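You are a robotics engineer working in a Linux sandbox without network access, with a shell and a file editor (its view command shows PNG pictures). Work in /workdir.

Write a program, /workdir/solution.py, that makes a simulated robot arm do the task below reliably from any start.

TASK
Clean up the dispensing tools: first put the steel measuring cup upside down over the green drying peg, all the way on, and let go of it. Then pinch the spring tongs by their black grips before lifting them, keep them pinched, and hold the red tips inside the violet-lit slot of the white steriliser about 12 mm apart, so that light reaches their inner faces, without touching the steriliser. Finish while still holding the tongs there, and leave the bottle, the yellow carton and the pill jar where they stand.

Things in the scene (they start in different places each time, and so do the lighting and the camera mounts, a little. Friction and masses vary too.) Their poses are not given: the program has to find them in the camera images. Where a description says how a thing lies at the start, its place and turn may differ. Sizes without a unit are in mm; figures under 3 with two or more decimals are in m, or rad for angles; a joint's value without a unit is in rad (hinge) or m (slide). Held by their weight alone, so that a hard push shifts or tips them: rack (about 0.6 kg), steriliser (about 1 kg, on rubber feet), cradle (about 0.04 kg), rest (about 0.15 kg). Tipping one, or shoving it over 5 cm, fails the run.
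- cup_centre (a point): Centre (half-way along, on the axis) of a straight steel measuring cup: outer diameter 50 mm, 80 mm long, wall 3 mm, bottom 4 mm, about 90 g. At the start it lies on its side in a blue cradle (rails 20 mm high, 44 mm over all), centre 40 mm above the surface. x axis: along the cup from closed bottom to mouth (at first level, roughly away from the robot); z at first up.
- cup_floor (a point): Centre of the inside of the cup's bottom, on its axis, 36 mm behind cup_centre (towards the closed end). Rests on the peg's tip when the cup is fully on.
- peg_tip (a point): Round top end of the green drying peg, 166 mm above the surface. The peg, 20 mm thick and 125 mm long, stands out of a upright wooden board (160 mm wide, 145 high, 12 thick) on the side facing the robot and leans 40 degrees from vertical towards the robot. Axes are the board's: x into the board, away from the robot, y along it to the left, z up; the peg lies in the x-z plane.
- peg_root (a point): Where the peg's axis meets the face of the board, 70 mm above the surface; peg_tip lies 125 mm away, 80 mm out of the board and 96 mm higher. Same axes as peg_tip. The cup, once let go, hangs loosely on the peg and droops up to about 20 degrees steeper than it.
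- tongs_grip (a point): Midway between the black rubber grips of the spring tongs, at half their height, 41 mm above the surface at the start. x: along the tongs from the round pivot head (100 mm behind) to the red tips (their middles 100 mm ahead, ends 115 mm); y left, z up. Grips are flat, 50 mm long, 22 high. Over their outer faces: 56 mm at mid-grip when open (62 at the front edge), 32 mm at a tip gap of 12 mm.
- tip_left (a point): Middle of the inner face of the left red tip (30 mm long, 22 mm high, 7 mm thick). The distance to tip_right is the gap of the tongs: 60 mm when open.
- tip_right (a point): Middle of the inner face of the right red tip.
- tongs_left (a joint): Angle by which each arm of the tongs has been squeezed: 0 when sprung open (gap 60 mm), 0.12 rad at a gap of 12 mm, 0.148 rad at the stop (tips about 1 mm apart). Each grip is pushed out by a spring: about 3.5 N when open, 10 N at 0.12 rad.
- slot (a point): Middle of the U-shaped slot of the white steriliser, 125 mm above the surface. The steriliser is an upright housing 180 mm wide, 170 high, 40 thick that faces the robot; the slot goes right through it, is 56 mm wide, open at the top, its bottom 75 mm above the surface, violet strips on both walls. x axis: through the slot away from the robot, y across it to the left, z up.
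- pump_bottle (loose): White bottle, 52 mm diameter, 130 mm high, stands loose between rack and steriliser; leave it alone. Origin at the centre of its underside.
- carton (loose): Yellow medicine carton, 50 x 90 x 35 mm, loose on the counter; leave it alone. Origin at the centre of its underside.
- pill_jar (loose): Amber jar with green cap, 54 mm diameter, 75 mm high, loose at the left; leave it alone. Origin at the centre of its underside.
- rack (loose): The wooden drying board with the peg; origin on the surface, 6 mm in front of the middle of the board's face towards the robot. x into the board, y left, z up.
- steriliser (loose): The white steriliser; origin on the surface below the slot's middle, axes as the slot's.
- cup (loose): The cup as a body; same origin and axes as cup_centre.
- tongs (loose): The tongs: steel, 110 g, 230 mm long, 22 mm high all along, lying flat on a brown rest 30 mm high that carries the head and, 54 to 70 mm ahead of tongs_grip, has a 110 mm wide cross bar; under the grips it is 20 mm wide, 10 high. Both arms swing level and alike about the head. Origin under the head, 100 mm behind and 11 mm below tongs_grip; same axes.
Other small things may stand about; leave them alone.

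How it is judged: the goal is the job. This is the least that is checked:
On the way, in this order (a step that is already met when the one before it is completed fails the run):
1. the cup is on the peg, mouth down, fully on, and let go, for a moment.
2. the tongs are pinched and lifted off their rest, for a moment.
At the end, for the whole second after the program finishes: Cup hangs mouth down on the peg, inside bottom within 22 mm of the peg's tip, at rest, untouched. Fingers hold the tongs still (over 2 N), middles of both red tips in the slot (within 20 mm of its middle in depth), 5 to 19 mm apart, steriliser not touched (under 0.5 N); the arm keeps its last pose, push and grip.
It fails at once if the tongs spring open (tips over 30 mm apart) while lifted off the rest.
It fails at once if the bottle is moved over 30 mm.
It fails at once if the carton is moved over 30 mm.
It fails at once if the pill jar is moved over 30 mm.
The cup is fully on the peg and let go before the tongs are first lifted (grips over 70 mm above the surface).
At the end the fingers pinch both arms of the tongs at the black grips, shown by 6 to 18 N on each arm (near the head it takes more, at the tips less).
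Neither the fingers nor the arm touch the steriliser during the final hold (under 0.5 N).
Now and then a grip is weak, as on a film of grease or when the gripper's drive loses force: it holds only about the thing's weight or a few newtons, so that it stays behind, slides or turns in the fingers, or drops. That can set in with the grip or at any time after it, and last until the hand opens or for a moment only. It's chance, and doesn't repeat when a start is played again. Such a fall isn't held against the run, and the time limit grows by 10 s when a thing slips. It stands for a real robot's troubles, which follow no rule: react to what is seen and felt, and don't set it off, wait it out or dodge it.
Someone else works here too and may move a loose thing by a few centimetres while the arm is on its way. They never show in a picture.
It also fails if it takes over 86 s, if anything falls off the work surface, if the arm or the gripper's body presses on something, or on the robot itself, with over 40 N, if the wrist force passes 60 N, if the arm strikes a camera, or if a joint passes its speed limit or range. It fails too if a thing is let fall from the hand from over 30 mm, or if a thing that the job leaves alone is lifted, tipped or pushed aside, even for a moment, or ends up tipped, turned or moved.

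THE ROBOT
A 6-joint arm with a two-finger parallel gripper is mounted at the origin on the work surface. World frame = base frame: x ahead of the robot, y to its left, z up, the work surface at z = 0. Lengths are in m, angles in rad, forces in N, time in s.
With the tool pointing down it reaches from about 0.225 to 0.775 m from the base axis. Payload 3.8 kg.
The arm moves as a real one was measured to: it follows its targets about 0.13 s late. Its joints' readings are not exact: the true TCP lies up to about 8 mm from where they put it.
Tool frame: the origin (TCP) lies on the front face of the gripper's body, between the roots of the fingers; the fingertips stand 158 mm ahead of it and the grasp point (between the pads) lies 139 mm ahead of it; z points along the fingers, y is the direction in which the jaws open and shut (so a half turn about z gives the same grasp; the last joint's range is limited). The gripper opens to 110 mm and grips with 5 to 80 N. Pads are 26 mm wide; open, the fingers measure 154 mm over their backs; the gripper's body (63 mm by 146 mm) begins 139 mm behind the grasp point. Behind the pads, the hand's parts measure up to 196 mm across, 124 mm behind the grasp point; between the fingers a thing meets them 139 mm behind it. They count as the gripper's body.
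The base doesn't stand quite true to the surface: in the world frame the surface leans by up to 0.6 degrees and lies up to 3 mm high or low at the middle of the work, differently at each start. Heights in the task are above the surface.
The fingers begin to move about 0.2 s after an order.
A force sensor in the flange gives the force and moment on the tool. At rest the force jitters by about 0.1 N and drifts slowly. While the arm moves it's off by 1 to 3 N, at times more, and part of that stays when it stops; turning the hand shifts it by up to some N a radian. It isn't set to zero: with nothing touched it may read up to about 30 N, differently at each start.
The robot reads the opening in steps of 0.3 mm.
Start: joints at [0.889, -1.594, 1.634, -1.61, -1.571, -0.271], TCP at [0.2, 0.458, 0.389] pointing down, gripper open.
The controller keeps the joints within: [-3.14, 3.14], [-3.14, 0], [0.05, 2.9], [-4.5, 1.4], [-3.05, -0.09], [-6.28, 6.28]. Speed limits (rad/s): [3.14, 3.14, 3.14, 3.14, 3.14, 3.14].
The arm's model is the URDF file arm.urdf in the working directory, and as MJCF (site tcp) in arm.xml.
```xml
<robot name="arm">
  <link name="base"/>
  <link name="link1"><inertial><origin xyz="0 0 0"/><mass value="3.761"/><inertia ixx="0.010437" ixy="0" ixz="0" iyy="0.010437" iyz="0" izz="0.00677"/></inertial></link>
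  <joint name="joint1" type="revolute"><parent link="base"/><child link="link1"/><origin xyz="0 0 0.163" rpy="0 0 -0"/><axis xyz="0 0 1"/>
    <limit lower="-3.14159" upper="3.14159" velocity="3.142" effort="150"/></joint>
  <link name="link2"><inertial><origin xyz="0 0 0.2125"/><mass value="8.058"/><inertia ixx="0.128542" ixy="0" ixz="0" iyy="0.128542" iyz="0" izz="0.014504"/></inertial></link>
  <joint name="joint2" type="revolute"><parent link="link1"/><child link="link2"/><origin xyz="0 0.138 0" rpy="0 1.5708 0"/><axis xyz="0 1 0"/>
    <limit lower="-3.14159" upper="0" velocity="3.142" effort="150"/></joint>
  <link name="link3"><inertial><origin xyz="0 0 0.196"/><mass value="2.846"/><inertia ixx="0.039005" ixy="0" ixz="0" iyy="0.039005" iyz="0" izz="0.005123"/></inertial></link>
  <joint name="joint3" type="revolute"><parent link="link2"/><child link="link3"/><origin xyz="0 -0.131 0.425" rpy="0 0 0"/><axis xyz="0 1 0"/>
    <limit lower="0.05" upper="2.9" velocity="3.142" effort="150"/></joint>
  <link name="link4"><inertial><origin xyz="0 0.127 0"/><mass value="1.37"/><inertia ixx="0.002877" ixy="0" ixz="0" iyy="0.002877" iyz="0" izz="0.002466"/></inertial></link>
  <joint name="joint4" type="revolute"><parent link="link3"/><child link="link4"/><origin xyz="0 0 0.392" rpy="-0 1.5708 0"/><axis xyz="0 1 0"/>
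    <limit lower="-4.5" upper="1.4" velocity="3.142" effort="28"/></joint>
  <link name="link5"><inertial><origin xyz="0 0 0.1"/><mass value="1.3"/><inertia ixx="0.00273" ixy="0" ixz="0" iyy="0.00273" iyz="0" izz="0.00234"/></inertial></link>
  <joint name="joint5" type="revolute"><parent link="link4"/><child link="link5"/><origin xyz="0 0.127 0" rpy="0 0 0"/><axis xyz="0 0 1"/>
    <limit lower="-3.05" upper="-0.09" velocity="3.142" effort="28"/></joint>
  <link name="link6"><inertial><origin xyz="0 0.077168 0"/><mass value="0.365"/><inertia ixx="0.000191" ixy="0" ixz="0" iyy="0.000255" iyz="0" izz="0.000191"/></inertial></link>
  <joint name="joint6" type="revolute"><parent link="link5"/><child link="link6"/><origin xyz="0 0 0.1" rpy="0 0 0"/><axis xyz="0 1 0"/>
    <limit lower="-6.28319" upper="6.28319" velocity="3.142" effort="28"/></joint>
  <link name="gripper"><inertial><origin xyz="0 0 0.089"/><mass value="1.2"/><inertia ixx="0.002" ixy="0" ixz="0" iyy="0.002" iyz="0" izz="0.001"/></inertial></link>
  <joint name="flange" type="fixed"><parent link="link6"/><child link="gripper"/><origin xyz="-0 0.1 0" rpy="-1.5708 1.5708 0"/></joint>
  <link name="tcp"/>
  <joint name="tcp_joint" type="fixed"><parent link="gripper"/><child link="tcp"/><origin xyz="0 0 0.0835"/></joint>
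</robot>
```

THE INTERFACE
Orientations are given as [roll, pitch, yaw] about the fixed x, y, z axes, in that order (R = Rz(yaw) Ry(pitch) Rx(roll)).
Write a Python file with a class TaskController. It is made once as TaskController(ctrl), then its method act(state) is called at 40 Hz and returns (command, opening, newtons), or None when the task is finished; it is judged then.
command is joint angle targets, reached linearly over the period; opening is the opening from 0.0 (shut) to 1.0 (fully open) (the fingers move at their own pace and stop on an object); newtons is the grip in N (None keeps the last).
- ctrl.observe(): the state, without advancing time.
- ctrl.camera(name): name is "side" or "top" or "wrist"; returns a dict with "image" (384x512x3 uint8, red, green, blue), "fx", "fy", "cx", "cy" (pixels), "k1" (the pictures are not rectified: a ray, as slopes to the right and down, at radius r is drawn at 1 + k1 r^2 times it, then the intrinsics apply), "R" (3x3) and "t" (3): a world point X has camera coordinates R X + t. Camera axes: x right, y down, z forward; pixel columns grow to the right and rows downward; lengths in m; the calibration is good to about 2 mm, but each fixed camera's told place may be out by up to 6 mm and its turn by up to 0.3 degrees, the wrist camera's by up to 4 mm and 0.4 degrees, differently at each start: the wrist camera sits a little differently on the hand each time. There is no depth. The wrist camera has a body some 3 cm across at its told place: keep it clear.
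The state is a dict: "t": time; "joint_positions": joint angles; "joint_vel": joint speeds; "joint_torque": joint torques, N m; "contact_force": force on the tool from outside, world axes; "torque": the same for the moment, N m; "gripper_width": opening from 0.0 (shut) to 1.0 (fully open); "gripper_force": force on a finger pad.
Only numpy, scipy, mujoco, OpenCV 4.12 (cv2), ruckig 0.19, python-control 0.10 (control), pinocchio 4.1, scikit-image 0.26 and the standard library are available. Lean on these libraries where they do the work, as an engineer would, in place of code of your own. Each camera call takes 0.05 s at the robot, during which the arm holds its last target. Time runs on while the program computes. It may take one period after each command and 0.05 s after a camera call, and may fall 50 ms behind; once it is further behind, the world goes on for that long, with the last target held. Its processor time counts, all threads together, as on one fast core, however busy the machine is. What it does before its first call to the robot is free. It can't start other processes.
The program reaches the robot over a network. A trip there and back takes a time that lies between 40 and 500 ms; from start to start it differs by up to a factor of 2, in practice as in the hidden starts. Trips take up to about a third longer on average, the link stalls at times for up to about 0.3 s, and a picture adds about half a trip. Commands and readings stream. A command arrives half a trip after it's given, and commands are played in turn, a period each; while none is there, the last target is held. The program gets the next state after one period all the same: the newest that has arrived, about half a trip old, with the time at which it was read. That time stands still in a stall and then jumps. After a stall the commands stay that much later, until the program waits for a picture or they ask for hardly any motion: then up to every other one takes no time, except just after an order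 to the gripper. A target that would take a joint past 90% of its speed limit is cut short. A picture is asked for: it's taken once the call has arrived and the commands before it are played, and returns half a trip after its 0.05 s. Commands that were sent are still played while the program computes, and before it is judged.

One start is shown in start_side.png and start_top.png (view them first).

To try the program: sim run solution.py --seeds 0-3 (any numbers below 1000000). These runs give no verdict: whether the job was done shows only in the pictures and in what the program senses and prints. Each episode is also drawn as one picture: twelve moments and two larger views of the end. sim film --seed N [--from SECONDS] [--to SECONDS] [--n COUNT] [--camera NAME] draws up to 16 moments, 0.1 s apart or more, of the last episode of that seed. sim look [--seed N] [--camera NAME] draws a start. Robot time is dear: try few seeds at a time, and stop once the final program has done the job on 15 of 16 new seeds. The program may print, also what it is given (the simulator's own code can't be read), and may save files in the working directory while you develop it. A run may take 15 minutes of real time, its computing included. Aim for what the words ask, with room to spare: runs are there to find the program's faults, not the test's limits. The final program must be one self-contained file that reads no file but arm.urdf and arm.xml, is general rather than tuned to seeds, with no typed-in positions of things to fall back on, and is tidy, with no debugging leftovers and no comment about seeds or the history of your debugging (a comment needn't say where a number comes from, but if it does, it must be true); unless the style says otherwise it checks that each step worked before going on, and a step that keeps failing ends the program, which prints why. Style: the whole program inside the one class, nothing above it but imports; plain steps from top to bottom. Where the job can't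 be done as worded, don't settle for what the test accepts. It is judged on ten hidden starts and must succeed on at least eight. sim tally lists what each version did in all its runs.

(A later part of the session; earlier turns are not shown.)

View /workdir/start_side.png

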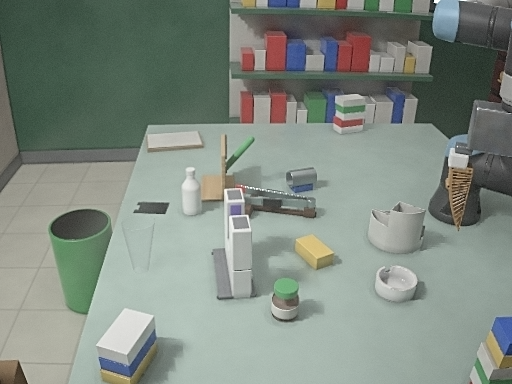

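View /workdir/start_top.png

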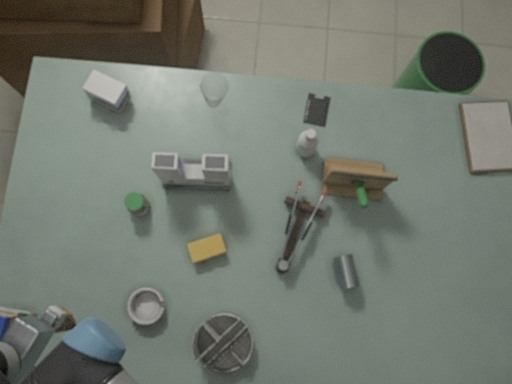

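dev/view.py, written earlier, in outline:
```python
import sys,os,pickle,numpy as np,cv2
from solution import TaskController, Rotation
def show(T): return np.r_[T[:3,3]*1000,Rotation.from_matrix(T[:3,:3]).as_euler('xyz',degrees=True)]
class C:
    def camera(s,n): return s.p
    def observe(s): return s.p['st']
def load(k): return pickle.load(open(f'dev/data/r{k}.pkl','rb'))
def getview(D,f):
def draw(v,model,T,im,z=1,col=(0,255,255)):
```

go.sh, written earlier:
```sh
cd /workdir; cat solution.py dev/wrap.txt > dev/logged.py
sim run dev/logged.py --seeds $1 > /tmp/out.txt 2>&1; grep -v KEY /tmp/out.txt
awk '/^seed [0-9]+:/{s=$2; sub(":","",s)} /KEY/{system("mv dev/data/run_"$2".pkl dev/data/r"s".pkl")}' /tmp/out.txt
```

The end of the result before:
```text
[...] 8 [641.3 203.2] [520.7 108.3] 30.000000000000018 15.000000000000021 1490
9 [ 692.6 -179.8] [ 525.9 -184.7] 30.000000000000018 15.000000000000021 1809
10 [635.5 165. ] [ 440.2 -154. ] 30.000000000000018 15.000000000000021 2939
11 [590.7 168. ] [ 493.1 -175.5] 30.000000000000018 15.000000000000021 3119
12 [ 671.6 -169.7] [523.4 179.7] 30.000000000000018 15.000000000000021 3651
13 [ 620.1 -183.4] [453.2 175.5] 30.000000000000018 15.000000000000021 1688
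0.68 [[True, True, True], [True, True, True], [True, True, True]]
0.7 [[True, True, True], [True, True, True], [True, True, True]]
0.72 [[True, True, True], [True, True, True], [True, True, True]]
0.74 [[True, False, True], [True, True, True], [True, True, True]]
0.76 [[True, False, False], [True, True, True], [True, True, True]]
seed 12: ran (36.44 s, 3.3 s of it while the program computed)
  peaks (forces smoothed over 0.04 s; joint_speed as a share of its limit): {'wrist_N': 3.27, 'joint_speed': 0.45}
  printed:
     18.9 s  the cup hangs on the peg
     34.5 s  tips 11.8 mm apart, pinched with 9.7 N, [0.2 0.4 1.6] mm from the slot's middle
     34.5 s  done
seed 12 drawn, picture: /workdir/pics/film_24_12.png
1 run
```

```bash
cd /workdir; bash dev/go.sh 14 "('cup',0.6,70,0.4)";  bash dev/go.sh 15 "('cup',3.0,70,0.4)"; bash dev/go.sh 16 "('cup',4.6,70,0.4)"; bash dev/go.sh 17 "('tongs',1.3,75,0.4)"; bash dev/go.sh 18 "('tongs',3.9,75,0.4)"; bash dev/go.sh 19 "('tongs',6.6,75,0.4)"
```

```text
seed 14: ran (69.51 s, 4.55 s of it while the program computed)
  peaks (forces smoothed over 0.04 s; joint_speed as a share of its limit): {'wrist_N': 9.64, 'joint_speed': 0.48}
  printed:
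      8.7 s  the cup is not in the fingers
     24.1 s  the fingers met something on the way to the cup
     53.2 s  the cup hangs on the peg
     67.8 s  tips 12.5 mm apart, pinched with 9.7 N, [0.  0.  0.4] mm from the slot's middle
     67.8 s  done
seed 14 drawn, picture: /workdir/pics/film_25_14.png
1 run
seed 15: ran (2.48 s, 0.71 s of it while the program computed)
  peaks (forces smoothed over 0.04 s; joint_speed as a share of its limit): {'wrist_N': 0.02, 'joint_speed': 0.0}
  printed:
      0.4 s  giving up: the tongs cannot be found in the top picture
1 run
seed 16: ran (83.14 s, 2.9 s of it while the program computed)
  peaks (forces smoothed over 0.04 s; joint_speed as a share of its limit): {'wrist_N': 4.62, 'joint_speed': 0.54}; upsets: ['rack was moved 20 mm at 11.3 s']
  printed:
     13.6 s  the cup is not in the fingers
     48.3 s  the cup is not seen hanging on the peg
     63.2 s  the fallen cup cannot be made out
     81.7 s  the fallen cup cannot be made out
     81.7 s  giving up: the cup could not be hung on the peg
seed 16 drawn, picture: /workdir/pics/film_27_16.png
1 run
seed 17: ran (58.01 s, 4.42 s of it while the program computed)
  peaks (forces smoothed over 0.04 s; joint_speed as a share of its limit): {'wrist_N': 3.85, 'joint_speed': 0.41}
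  printed:
     19.0 s  the cup hangs on the peg
     27.8 s  the tongs are not pinched
     56.3 s  tips 12.1 mm apart, pinched with 9.8 N, [0.8 0.3 2.4] mm from the slot's middle
     56.3 s  done
seed 17 drawn, picture: /workdir/pics/film_28_17.png
1 run
seed 18: ran (57.88 s, 4.66 s of it while the program computed)
  peaks (forces smoothed over 0.04 s; joint_speed as a share of its limit): {'wrist_N': 4.25, 'joint_speed': 0.46}; upsets: ['rack was moved 35 mm at 7.2 s']
  printed:
     20.4 s  the cup hangs on the peg
     32.5 s  the tongs are not pinched
     56.0 s  tips 12.1 mm apart, pinched with 9.8 N, [0.  0.1 0.5] mm from the slot's middle
     56.0 s  done
seed 18 drawn, picture: /workdir/pics/film_29_18.png
1 run
seed 19: ran (2.5 s, 0.53 s of it while the program computed)
  peaks (forces smoothed over 0.04 s; joint_speed as a share of its limit): {'wrist_N': 0.04, 'joint_speed': 0.0}
  printed:
      0.6 s  giving up: the tongs cannot be found in the top picture
1 run
```

```bash
cd /workdir; python - <<'E'
import sys; sys.path.insert(0,'dev')
from view import *
ims=[]
for k in (15,19,2):
    D=load(k); v=getview(D,D['fits'][0]); print(D['fits'][2]['r'][1:],len(D['fits'][2]['guesses']))
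    g=lambda a:cv2.cvtColor(np.uint8(np.clip(a,0,1)*255),cv2.COLOR_GRAY2BGR)
    ims+=[cv2.resize(a[130:290,220:380],None,fx=3,fy=3,interpolation=0) for a in (v['image'][...,::-1],g(v['mask']['red']),g(v['edge']['red']),g(-v['greenness']*4))]
cv2.imwrite('/tmp/b.png',tile(ims,4))
E
python dev/view.py 14 | grep -v "in hand"; cp /tmp/a.png /tmp/c.png;  python dev/view.py 16 | grep -v "in hand"
```

View /tmp/b.png

View /tmp/c.png

View /tmp/a.png

```text
(0, 0) 0
(np.float64(0.22001138229815054), 0.13345511257648468) 10
(np.float64(0.8006417598666214), 0.717485249042511) 168
1 t0.5 w110.0 F0.0 rack [ 630.  -256.8    0.     0.     0.     6.3] q0.87 s0.71 cpu0.61
1 t0.5 w110.0 F0.0 steriliser [646.5 229.2   0.    0.    0.    3.8] q0.92 s0.65 cpu0.64
1 t0.5 w110.0 F0.0 tongs [543.4  -6.   41.    0.    0.   -3.1] q0.89 s0.49 cpu0.26
1 t0.5 w110.0 F0.0 cup [431.4 237.1  40.    0.    0.   10.7] q0.92 s0.91 cpu0.13
2 t3.5 w95.0 F0.0 rack [ 675.7 -197.1    0.     0.     0.    -7.4] q0.00 s0.02 cpu0.10
2 t3.5 w95.0 F0.0 cup [438.7 230.4  40.    0.    0.   13.6] q0.89 s0.89 cpu0.03
3 t5.2 w95.0 F0.0 cup [437.8 230.1  39.6   0.    0.   13.3] q0.91 s0.92 cpu0.03
5 t12.6 w82.0 F0.0 rack [ 630.1 -256.9   -0.     0.     0.     6.6] q0.87 s0.76 cpu0.06
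5 t12.6 w82.0 F0.0 steriliser [646.6 229.4  -0.    0.    0.    3.9] q0.93 s0.71 cpu0.07
5 t12.6 w82.0 F0.0 cup [357.  333.6  30.    0.    0.   83.4] q0.88 s0.87 cpu0.26
7 t18.6 w110.0 F0.0 cup [364.8 323.8  19.6   0.    0.2  80.6] q0.97 s0.78 cpu0.05
8 t21.4 w74.9 F0.0 rack [ 630.1 -256.9   -0.     0.     0.    -7.2] q0.00 s0.00 cpu0.02
8 t21.4 w74.9 F0.0 cup [365.1 324.3  19.6   0.    0.2  80.3] q0.99 s0.83 cpu0.02
9 t23.2 w74.9 F0.0 cup [364.9 326.1  20.    0.    0.2  80.1] q0.88 s0.80 cpu0.04
10 t28.6 w74.9 F0.0 rack [ 630.  -257.2   -0.     0.     0.     6.4] q0.83 s0.76 cpu0.06
10 t28.6 w74.9 F0.0 steriliser [646.3 229.2  -0.1   0.    0.    3.9] q0.91 s0.70 cpu0.08
10 t28.6 w74.9 F0.0 cup [356.8 333.9  30.    0.    0.   83.2] q0.88 s0.91 cpu0.27
12 t34.5 w110.0 F0.0 cup [365.1 324.   19.4  -0.   -0.1  79.7] q0.95 s0.88 cpu0.07
13 t37.3 w74.9 F0.0 rack [ 630.  -257.2   -0.     0.     0.    -7.3] q0.00 s0.00 cpu0.02
13 t37.3 w74.9 F0.0 cup [365.4 323.6  19.4  -0.   -0.1  80.3] q1.00 s0.88 cpu0.02
14 t39.1 w74.9 F0.0 cup [365.  325.2  20.3  -0.   -0.1  79.8] q0.91 s0.87 cpu0.03
15 t42.5 w48.0 F25.0 cup held hand [-0.3  0.2  1.3 -0.   1.  -0. ] q0.95 s0.00 cpu0.00
16 t46.3 w48.0 F25.0 cup held hand [ 0.5  0.1  0.2 -0.  -0.   0.1] q0.95 s0.00 cpu0.00
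16 t46.3 w48.0 F25.0 rack [ 633.2 -265.8    3.6    0.     0.     5.3] q0.59 s0.68 cpu0.10
17 t47.5 w48.0 F25.0 cup held hand [ 0.   0.3 -0.9 -0.  -1.1 -0. ] q0.98 s0.00 cpu0.00
17 t47.5 w48.0 F25.0 rack [ 633.1 -265.6    3.7    0.     0.     5.4] q0.69 s0.77 cpu0.12
18 t48.6 w48.0 F25.0 cup held hand [-0.4 -0.2 -0.1 -0.  -0.8 -0. ] q0.90 s0.00 cpu0.00
18 t48.6 w48.0 F25.0 rack [ 633.4 -265.7    3.8    0.     0.     5.5] q0.72 s0.67 cpu0.12
19 t50.1 w48.0 F25.0 cup held hand [ 0.2 -0.2  0.5  0.   1.   0. ] q0.92 s0.00 cpu0.00
19 t50.1 w48.0 F25.0 rack [ 634.  -266.4    3.6    0.     0.     5.9] q0.79 s0.50 cpu0.16
20 t53.2 w85.1 F0.0 rack [ 633.9 -266.5    3.6    0.     0.     6. ] q0.60 s0.44 cpu0.12
20 t53.2 w85.1 F0.0 hung cup [ 571.2 -271.7  137.1    1.6   49.9    8. ] q0.87 s0.84 cpu0.02
21 t54.9 w95.0 F0.0 tongs [548.8 -15.5  41.    0.    0.   -2.5] q0.79 s0.61 cpu0.08
22 t56.5 w95.0 F0.0 tongs [551.  -15.4  43.1   0.    0.   -2.5] q0.85 s0.41 cpu0.17
23 t59.6 w31.3 F9.9 tongs held hand [-2.6  0.1  0.9  0.  -1.1  0.1] q0.81 s0.00 cpu0.00
24 t61.2 w31.3 F9.7 tongs held hand [ 0.1 -0.  -0.  -0.  -0.1 -0. ] q0.81 s0.00 cpu0.00
25 t63.8 w31.3 F9.7 tongs held hand [ 0.1 -0.1  0.5  0.   0.5 -0.1] q0.81 s0.00 cpu0.00
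25 t63.8 w31.3 F9.7 steriliser [652.2 221.8   2.3   0.    0.    4.1] q0.72 s0.53 cpu0.11
26 t65.0 w31.3 F9.7 tongs held hand [-0.1  0.  -0.3 -0.  -0.1  0. ] q0.84 s0.00 cpu0.00
26 t65.0 w31.3 F9.7 steriliser [652.1 221.8   2.5   0.    0.    4.1] q0.71 s0.60 cpu0.13
27 t66.4 w31.3 F9.7 tongs held hand [ 0.  0. -0.  0. -0. -0.] q0.84 s0.00 cpu0.00
27 t66.4 w31.3 F9.7 steriliser [651.8 221.8   2.7   0.    0.    4.1] q0.70 s0.57 cpu0.14
28 t67.8 w31.3 F9.7 tongs held hand [-0.  -0.  -0.2  0.  -0.   0.1] q0.82 s0.00 cpu0.00
28 t67.8 w31.3 F9.7 steriliser [651.7 221.9   2.9   0.    0.    4.2] q0.66 s0.53 cpu0.14
1 t0.6 w110.0 F0.0 rack [ 651.5 -258.1    0.     0.     0.    -2.5] q0.93 s0.75 cpu0.70
1 t0.6 w110.0 F0.0 steriliser [623.2 166.8   0.    0.    0.    6. ] q0.94 s0.74 cpu0.74
1 t0.6 w110.0 F0.0 tongs [493.  -61.9  41.    0.    0.    5.6] q0.88 s0.49 cpu0.20
1 t0.6 w110.0 F0.0 cup [487.2 151.4  40.    0.    0.  -18.7] q0.60 s0.60 cpu0.16
2 t3.6 w95.0 F0.0 rack [ 669.  -265.1    0.1    0.     0.    -3.1] q0.85 s0.66 cpu0.10
2 t3.6 w95.0 F0.0 cup [499.2 170.   40.    0.    0.  -16.3] q0.87 s0.56 cpu0.03
3 t5.3 w95.0 F0.0 cup [500.4 170.2  40.5   0.    0.  -16.4] q0.79 s0.64 cpu0.04
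4 t9.0 w47.7 F25.0 cup held hand [-2.7  0.4  2.8 -0.  -1.5  0.1] q0.98 s0.00 cpu0.00
5 t12.4 w47.7 F25.0 cup held hand [ 0.1 -0.   0.7 -0.   0.8 -0.1] q0.97 s0.00 cpu0.00
5 t12.4 w47.7 F25.0 rack [ 675.  -257.4    1.4    0.     0.    -2.6] q0.93 s0.48 cpu0.10
7 t19.2 w82.0 F0.0 rack [ 671.1 -261.5    1.4    0.     0.    -2. ] q0.94 s0.80 cpu0.04
7 t19.2 w82.0 F0.0 steriliser [623.  166.6  -0.    0.    0.    5.9] q0.93 s0.77 cpu0.05
7 t19.2 w82.0 F0.0 cup [ 348.5 -245.6   30.     0.     0.     5.1] q0.71 s0.42 cpu0.18
9 t27.0 w110.0 F0.0 cup [ 349.9 -248.6   25.1   -0.     0.4   -3.9] q0.95 s0.47 cpu0.04
10 t30.8 w74.9 F0.0 rack [ 618.7 -317.1    1.4    0.     0.    -2. ] q0.00 s0.00 cpu0.08
10 t30.8 w74.9 F0.0 cup [ 355.4 -246.9   25.1    0.    -0.4  176.3] q0.92 s0.60 cpu0.02
11 t32.6 w74.9 F0.0 cup [ 354.4 -247.6   26.8    0.    -0.4  176. ] q0.90 s0.61 cpu0.04
12 t36.1 w47.7 F25.0 cup held hand [-0.1  0.2  0.6 -0.   0.5 -0. ] q0.99 s0.00 cpu0.00
13 t41.0 w47.7 F25.0 cup held hand [ 0.  -0.   1.5 -0.  -0.7  0. ] q0.97 s0.00 cpu0.00
13 t41.0 w47.7 F25.0 rack [ 675.2 -257.9    2.1    0.     0.    -2.8] q0.90 s0.51 cpu0.08
14 t42.3 w47.7 F25.0 cup held hand [-0.4  0.   0.7 -0.   0.8 -0.1] q0.98 s0.00 cpu0.00
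14 t42.3 w47.7 F25.0 rack [ 675.8 -259.3    2.2    0.     0.    -4.4] q0.63 s0.60 cpu0.12
15 t43.4 w47.7 F25.0 cup held hand [ 0.1  0.  -0.   0.  -0.2  0. ] q0.89 s0.00 cpu0.00
15 t43.4 w47.7 F25.0 rack [ 677.4 -258.4    2.3    0.     0.    -2.7] q0.72 s0.59 cpu0.12
16 t45.2 w47.7 F25.0 cup held hand [ 0.3 -0.1  0.9  0.  -0.2  0. ] q0.80 s0.00 cpu0.00
16 t45.2 w47.7 F25.0 rack [ 676.5 -261.     2.8    0.     0.    -2.6] q0.58 s0.36 cpu0.12
17 t48.3 w85.1 F0.0 rack [ 679.2 -259.6    2.9    0.     0.    -2.2] q0.49 s0.35 cpu0.12
17 t48.3 w85.1 F0.0 hung cup [ 614.2 -255.9  137.7   -0.2   53.5   -2.9] q0.96 s0.03 cpu0.02
18 t52.3 w85.1 F0.0 rack [ 671.3 -261.1    2.8    0.     0.    -1.8] q0.72 s0.42 cpu0.05
18 t52.3 w85.1 F0.0 steriliser [623.1 166.8  -0.    0.    0.    6. ] q0.95 s0.76 cpu0.06
19 t56.3 w85.1 F0.0 rack [ 679.  -259.5    2.9    0.     0.    -2.4] q0.30 s0.29 cpu0.08
19 t56.3 w85.1 F0.0 hung cup [ 613.9 -255.9  137.9   -0.9   49.5   -3. ] q0.98 s0.05 cpu0.02
19 t56.3 w85.1 F0.0 cup [ 629.8 -290.3   30.     0.     0.    18.9] q0.83 s0.38 cpu0.14
21 t63.2 w110.0 F0.0 cup [ 621.2 -281.7   19.1    0.    -0.6   17.7] q0.23 s0.00 cpu0.08
22 t67.5 w110.0 F0.0 rack [ 671.6 -261.3    2.8    0.     0.    -1.8] q0.71 s0.42 cpu0.06
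22 t67.5 w110.0 F0.0 steriliser [623.1 166.7  -0.    0.    0.    6. ] q0.94 s0.76 cpu0.08
23 t71.4 w110.0 F0.0 rack [ 678.9 -259.5    2.9    0.     0.    -2.5] q0.30 s0.30 cpu0.12
23 t71.4 w110.0 F0.0 hung cup [ 614.1 -256.   138.2   -1.    49.7   -3. ] q0.96 s0.05 cpu0.02
23 t71.4 w110.0 F0.0 cup [300.2 316.9  30.    0.    0.   72.7] q0.52 s0.29 cpu0.24
25 t81.7 w110.0 F0.0 cup [308.3 306.1  41.4  -0.1  -2.8  74.8] q0.43 s0.61 cpu0.09
```

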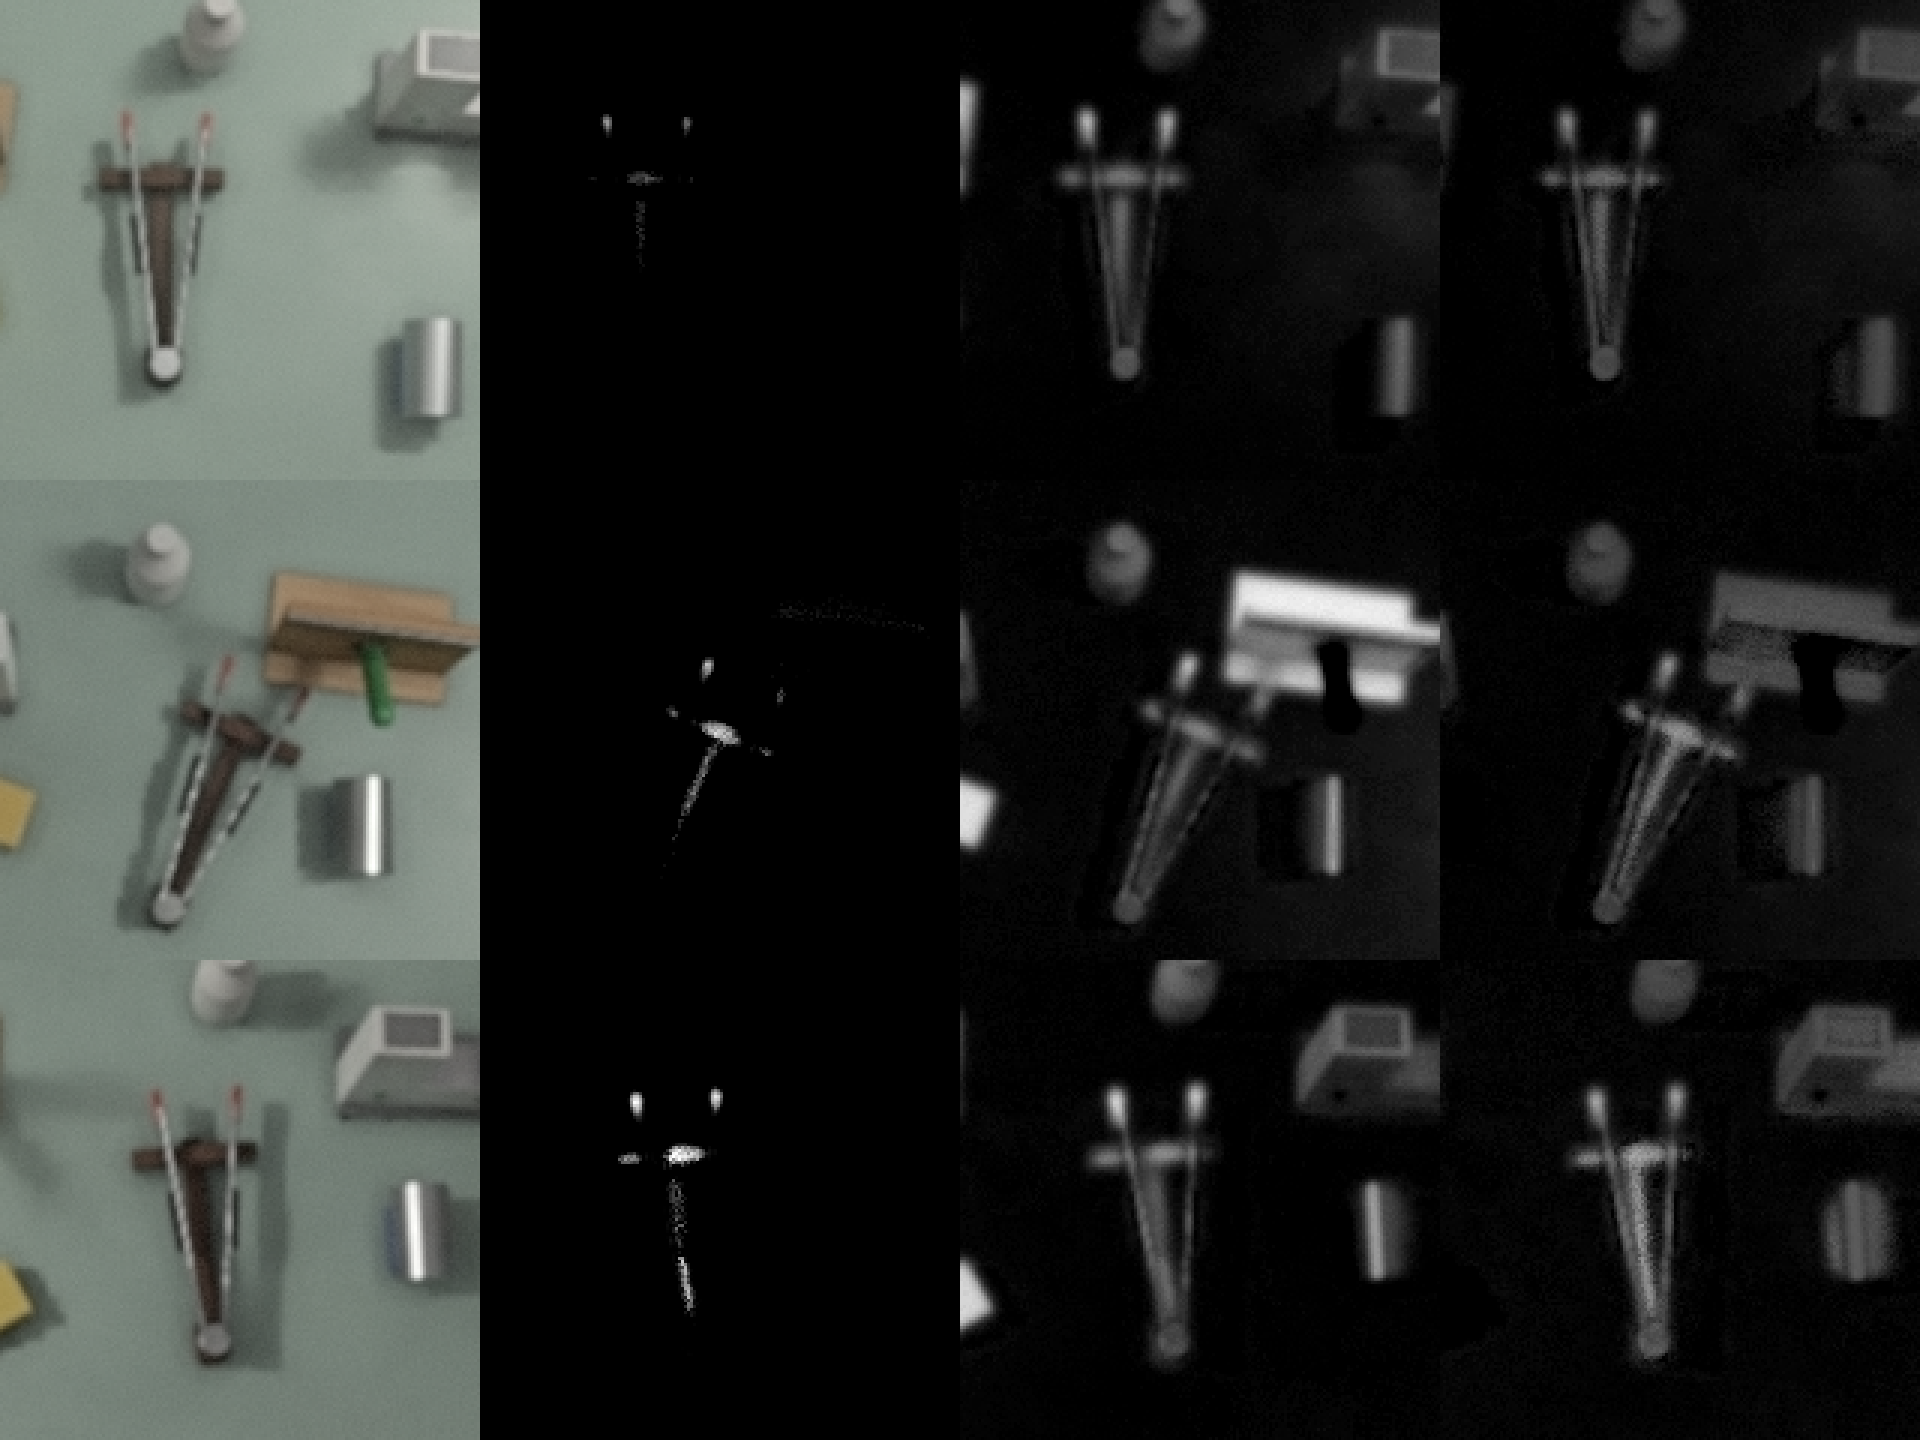

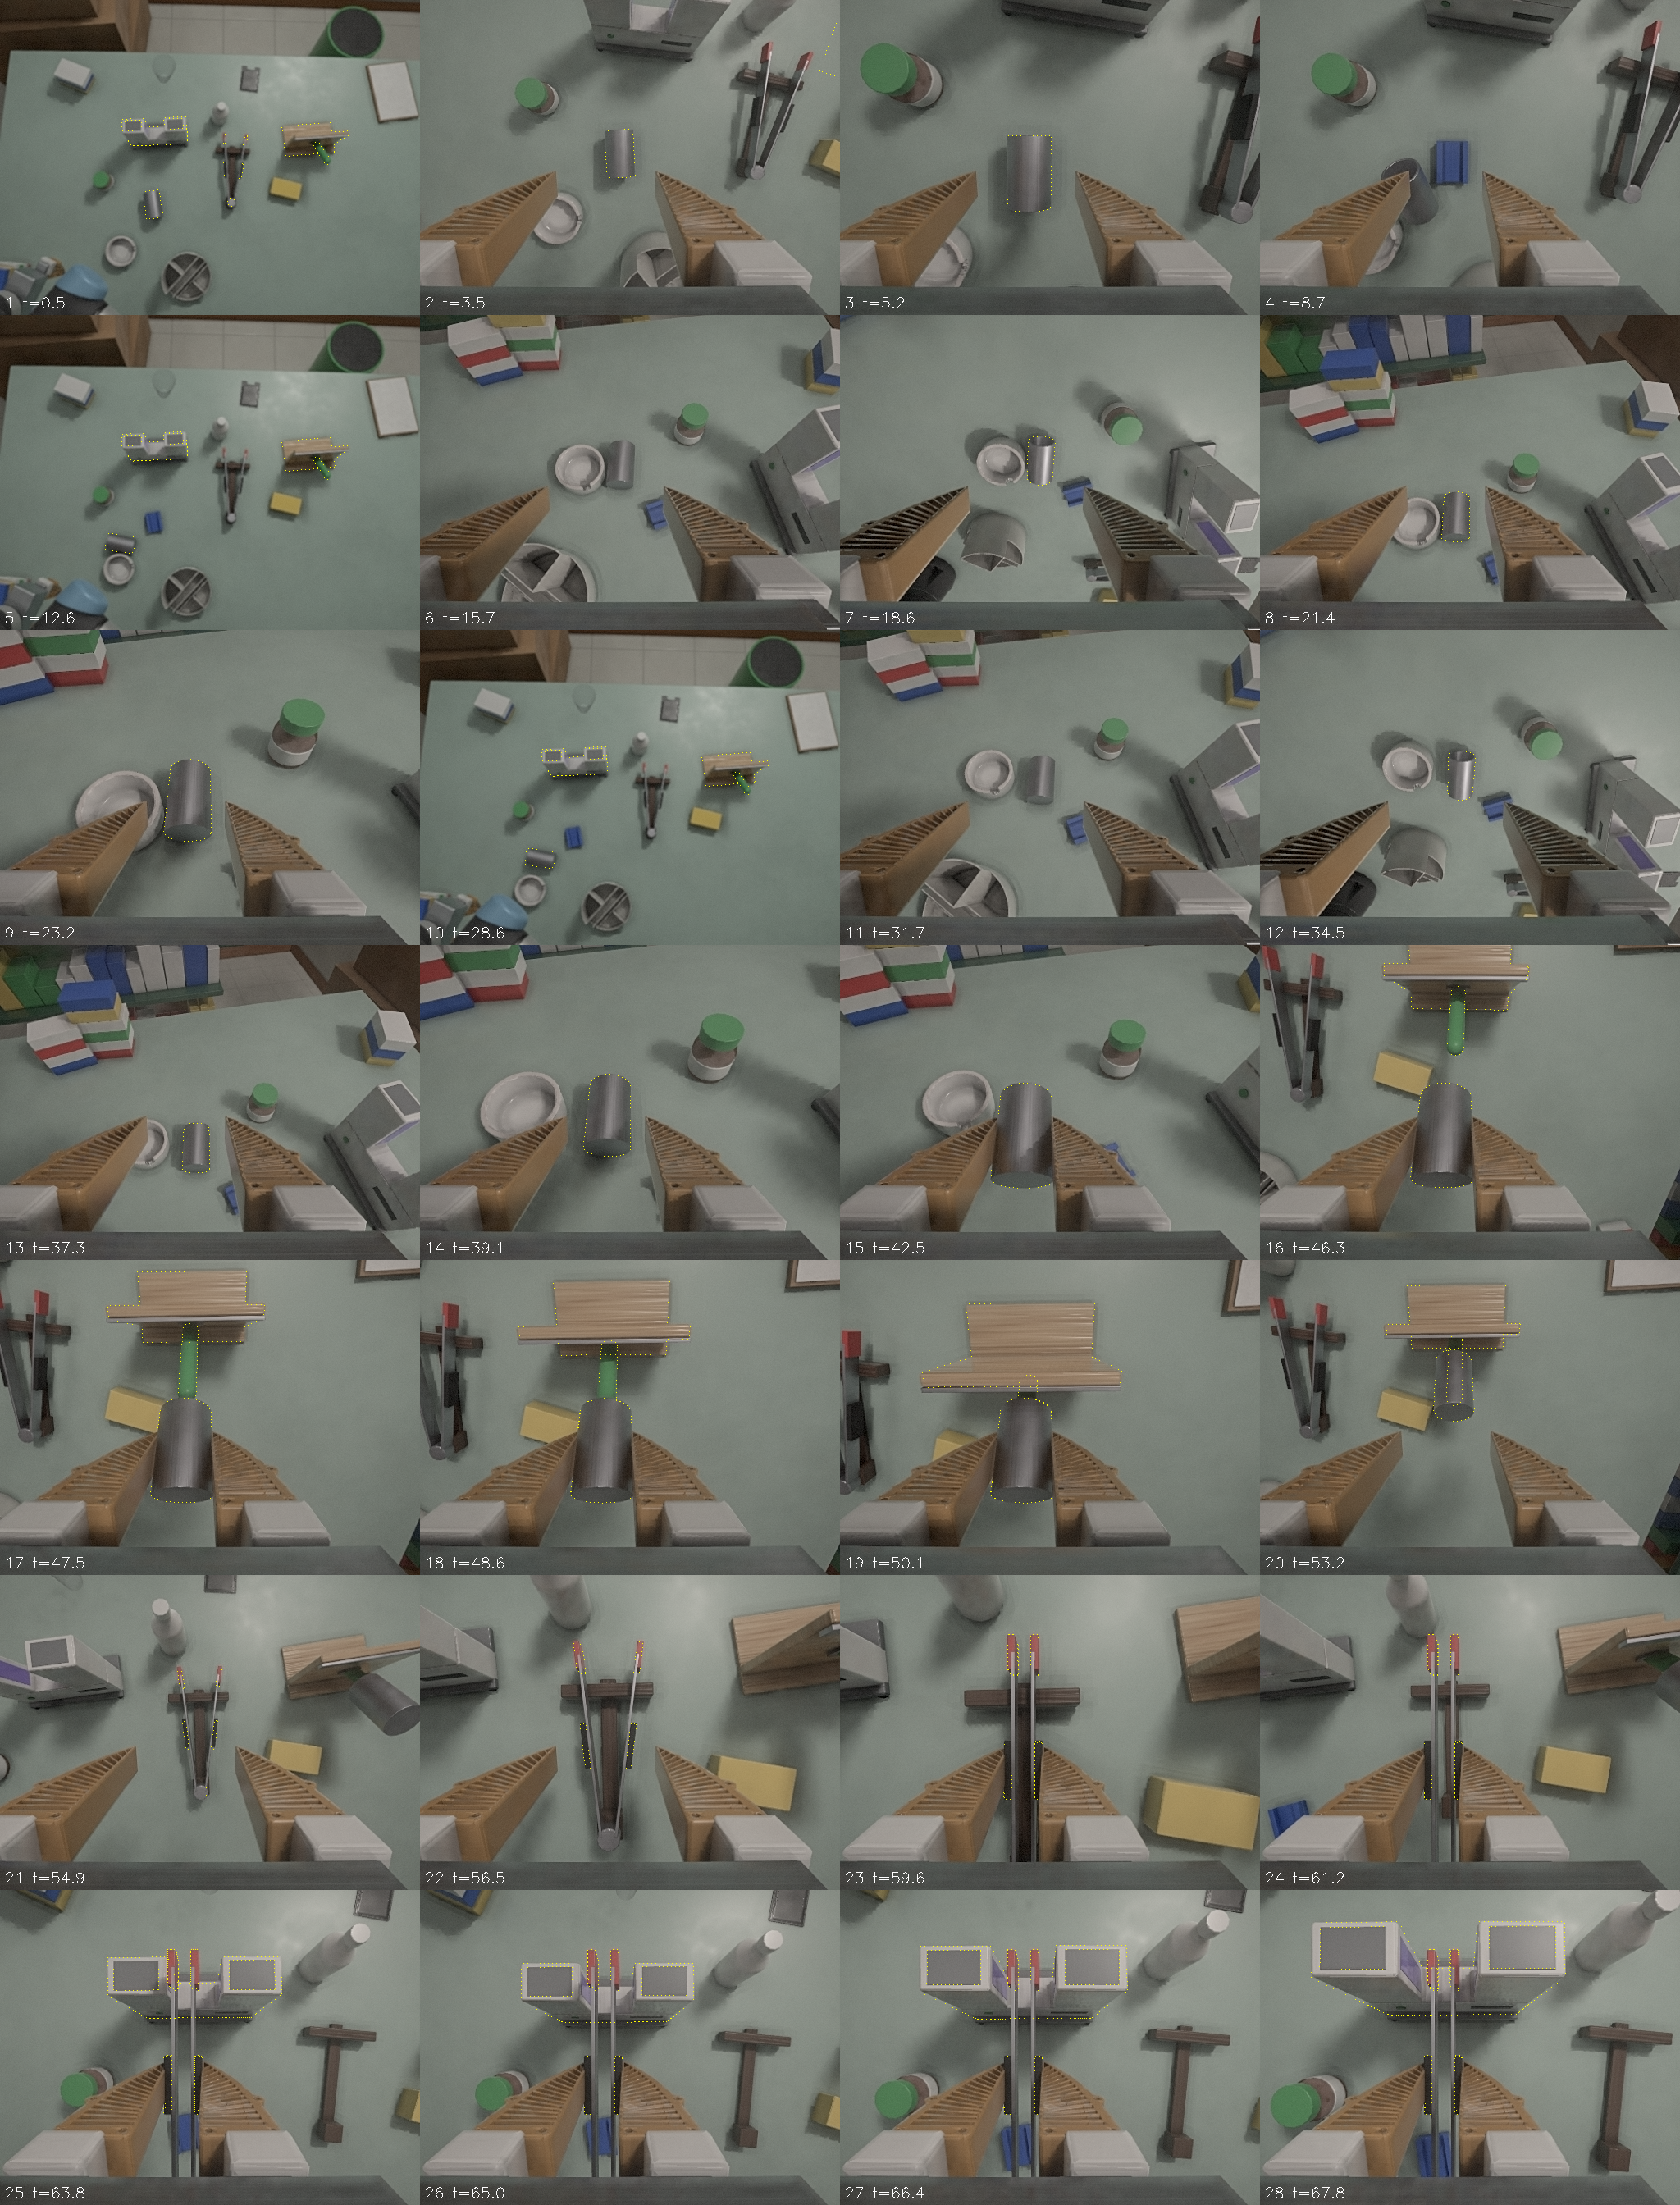

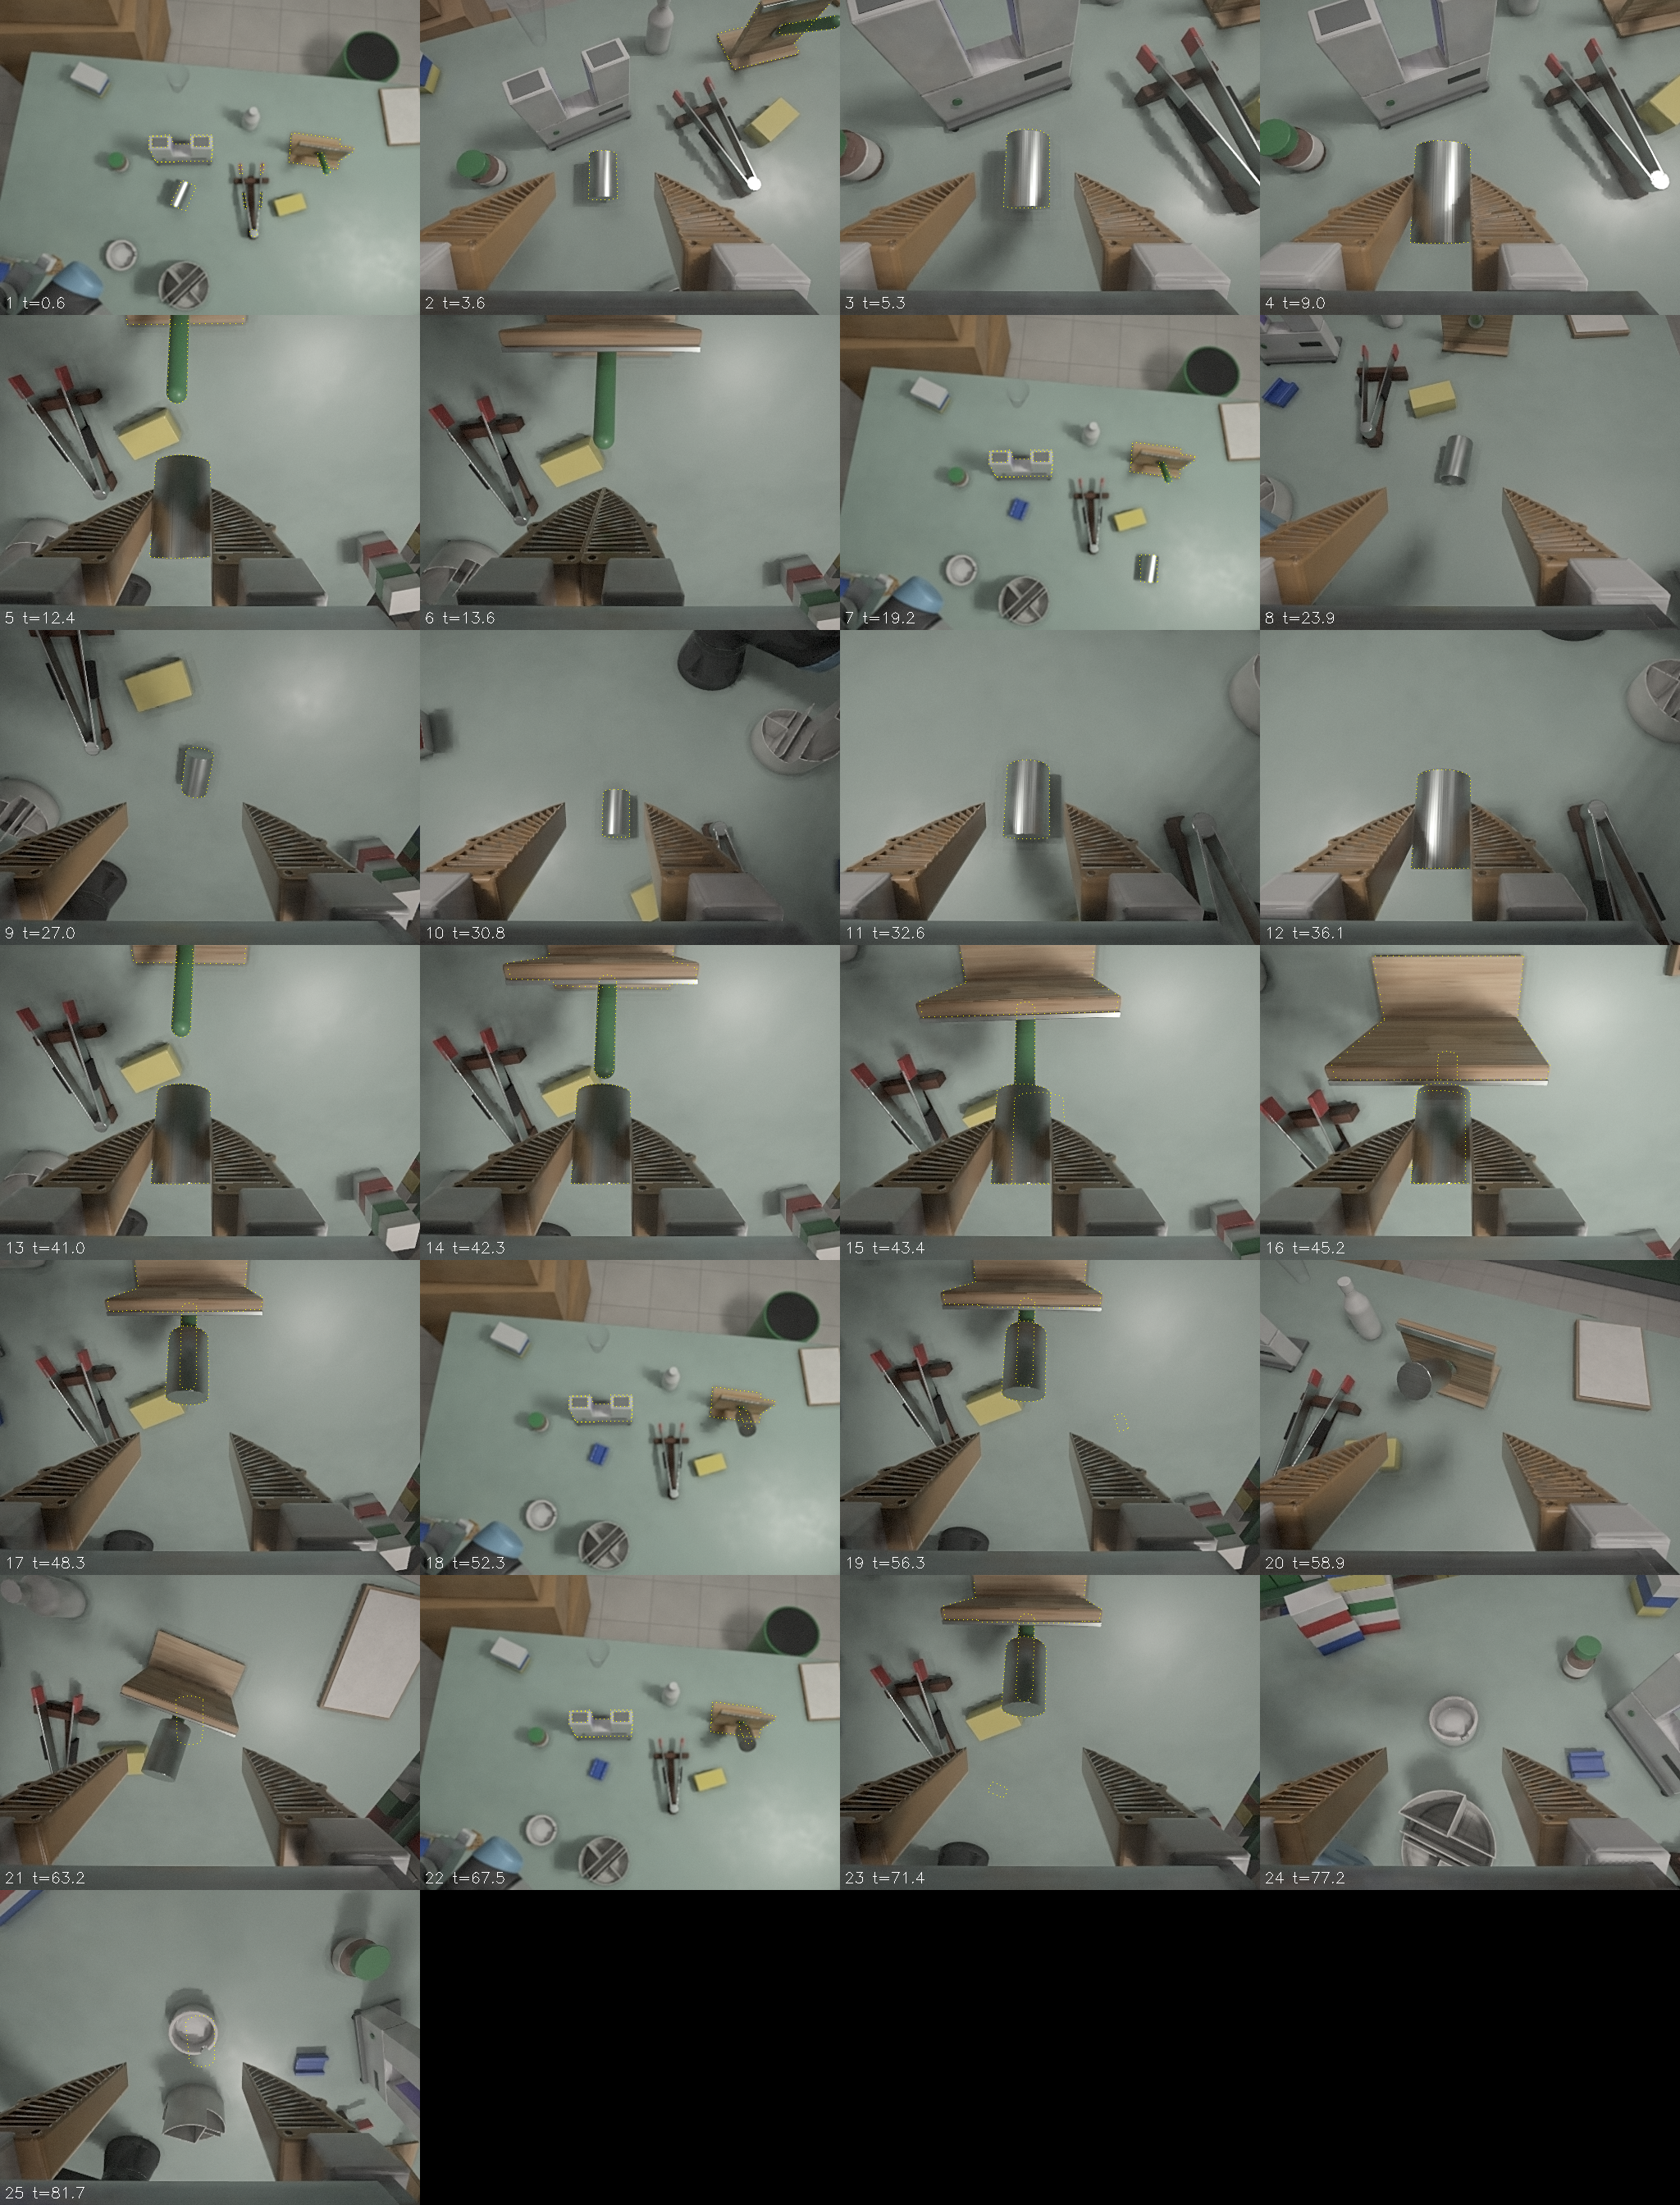

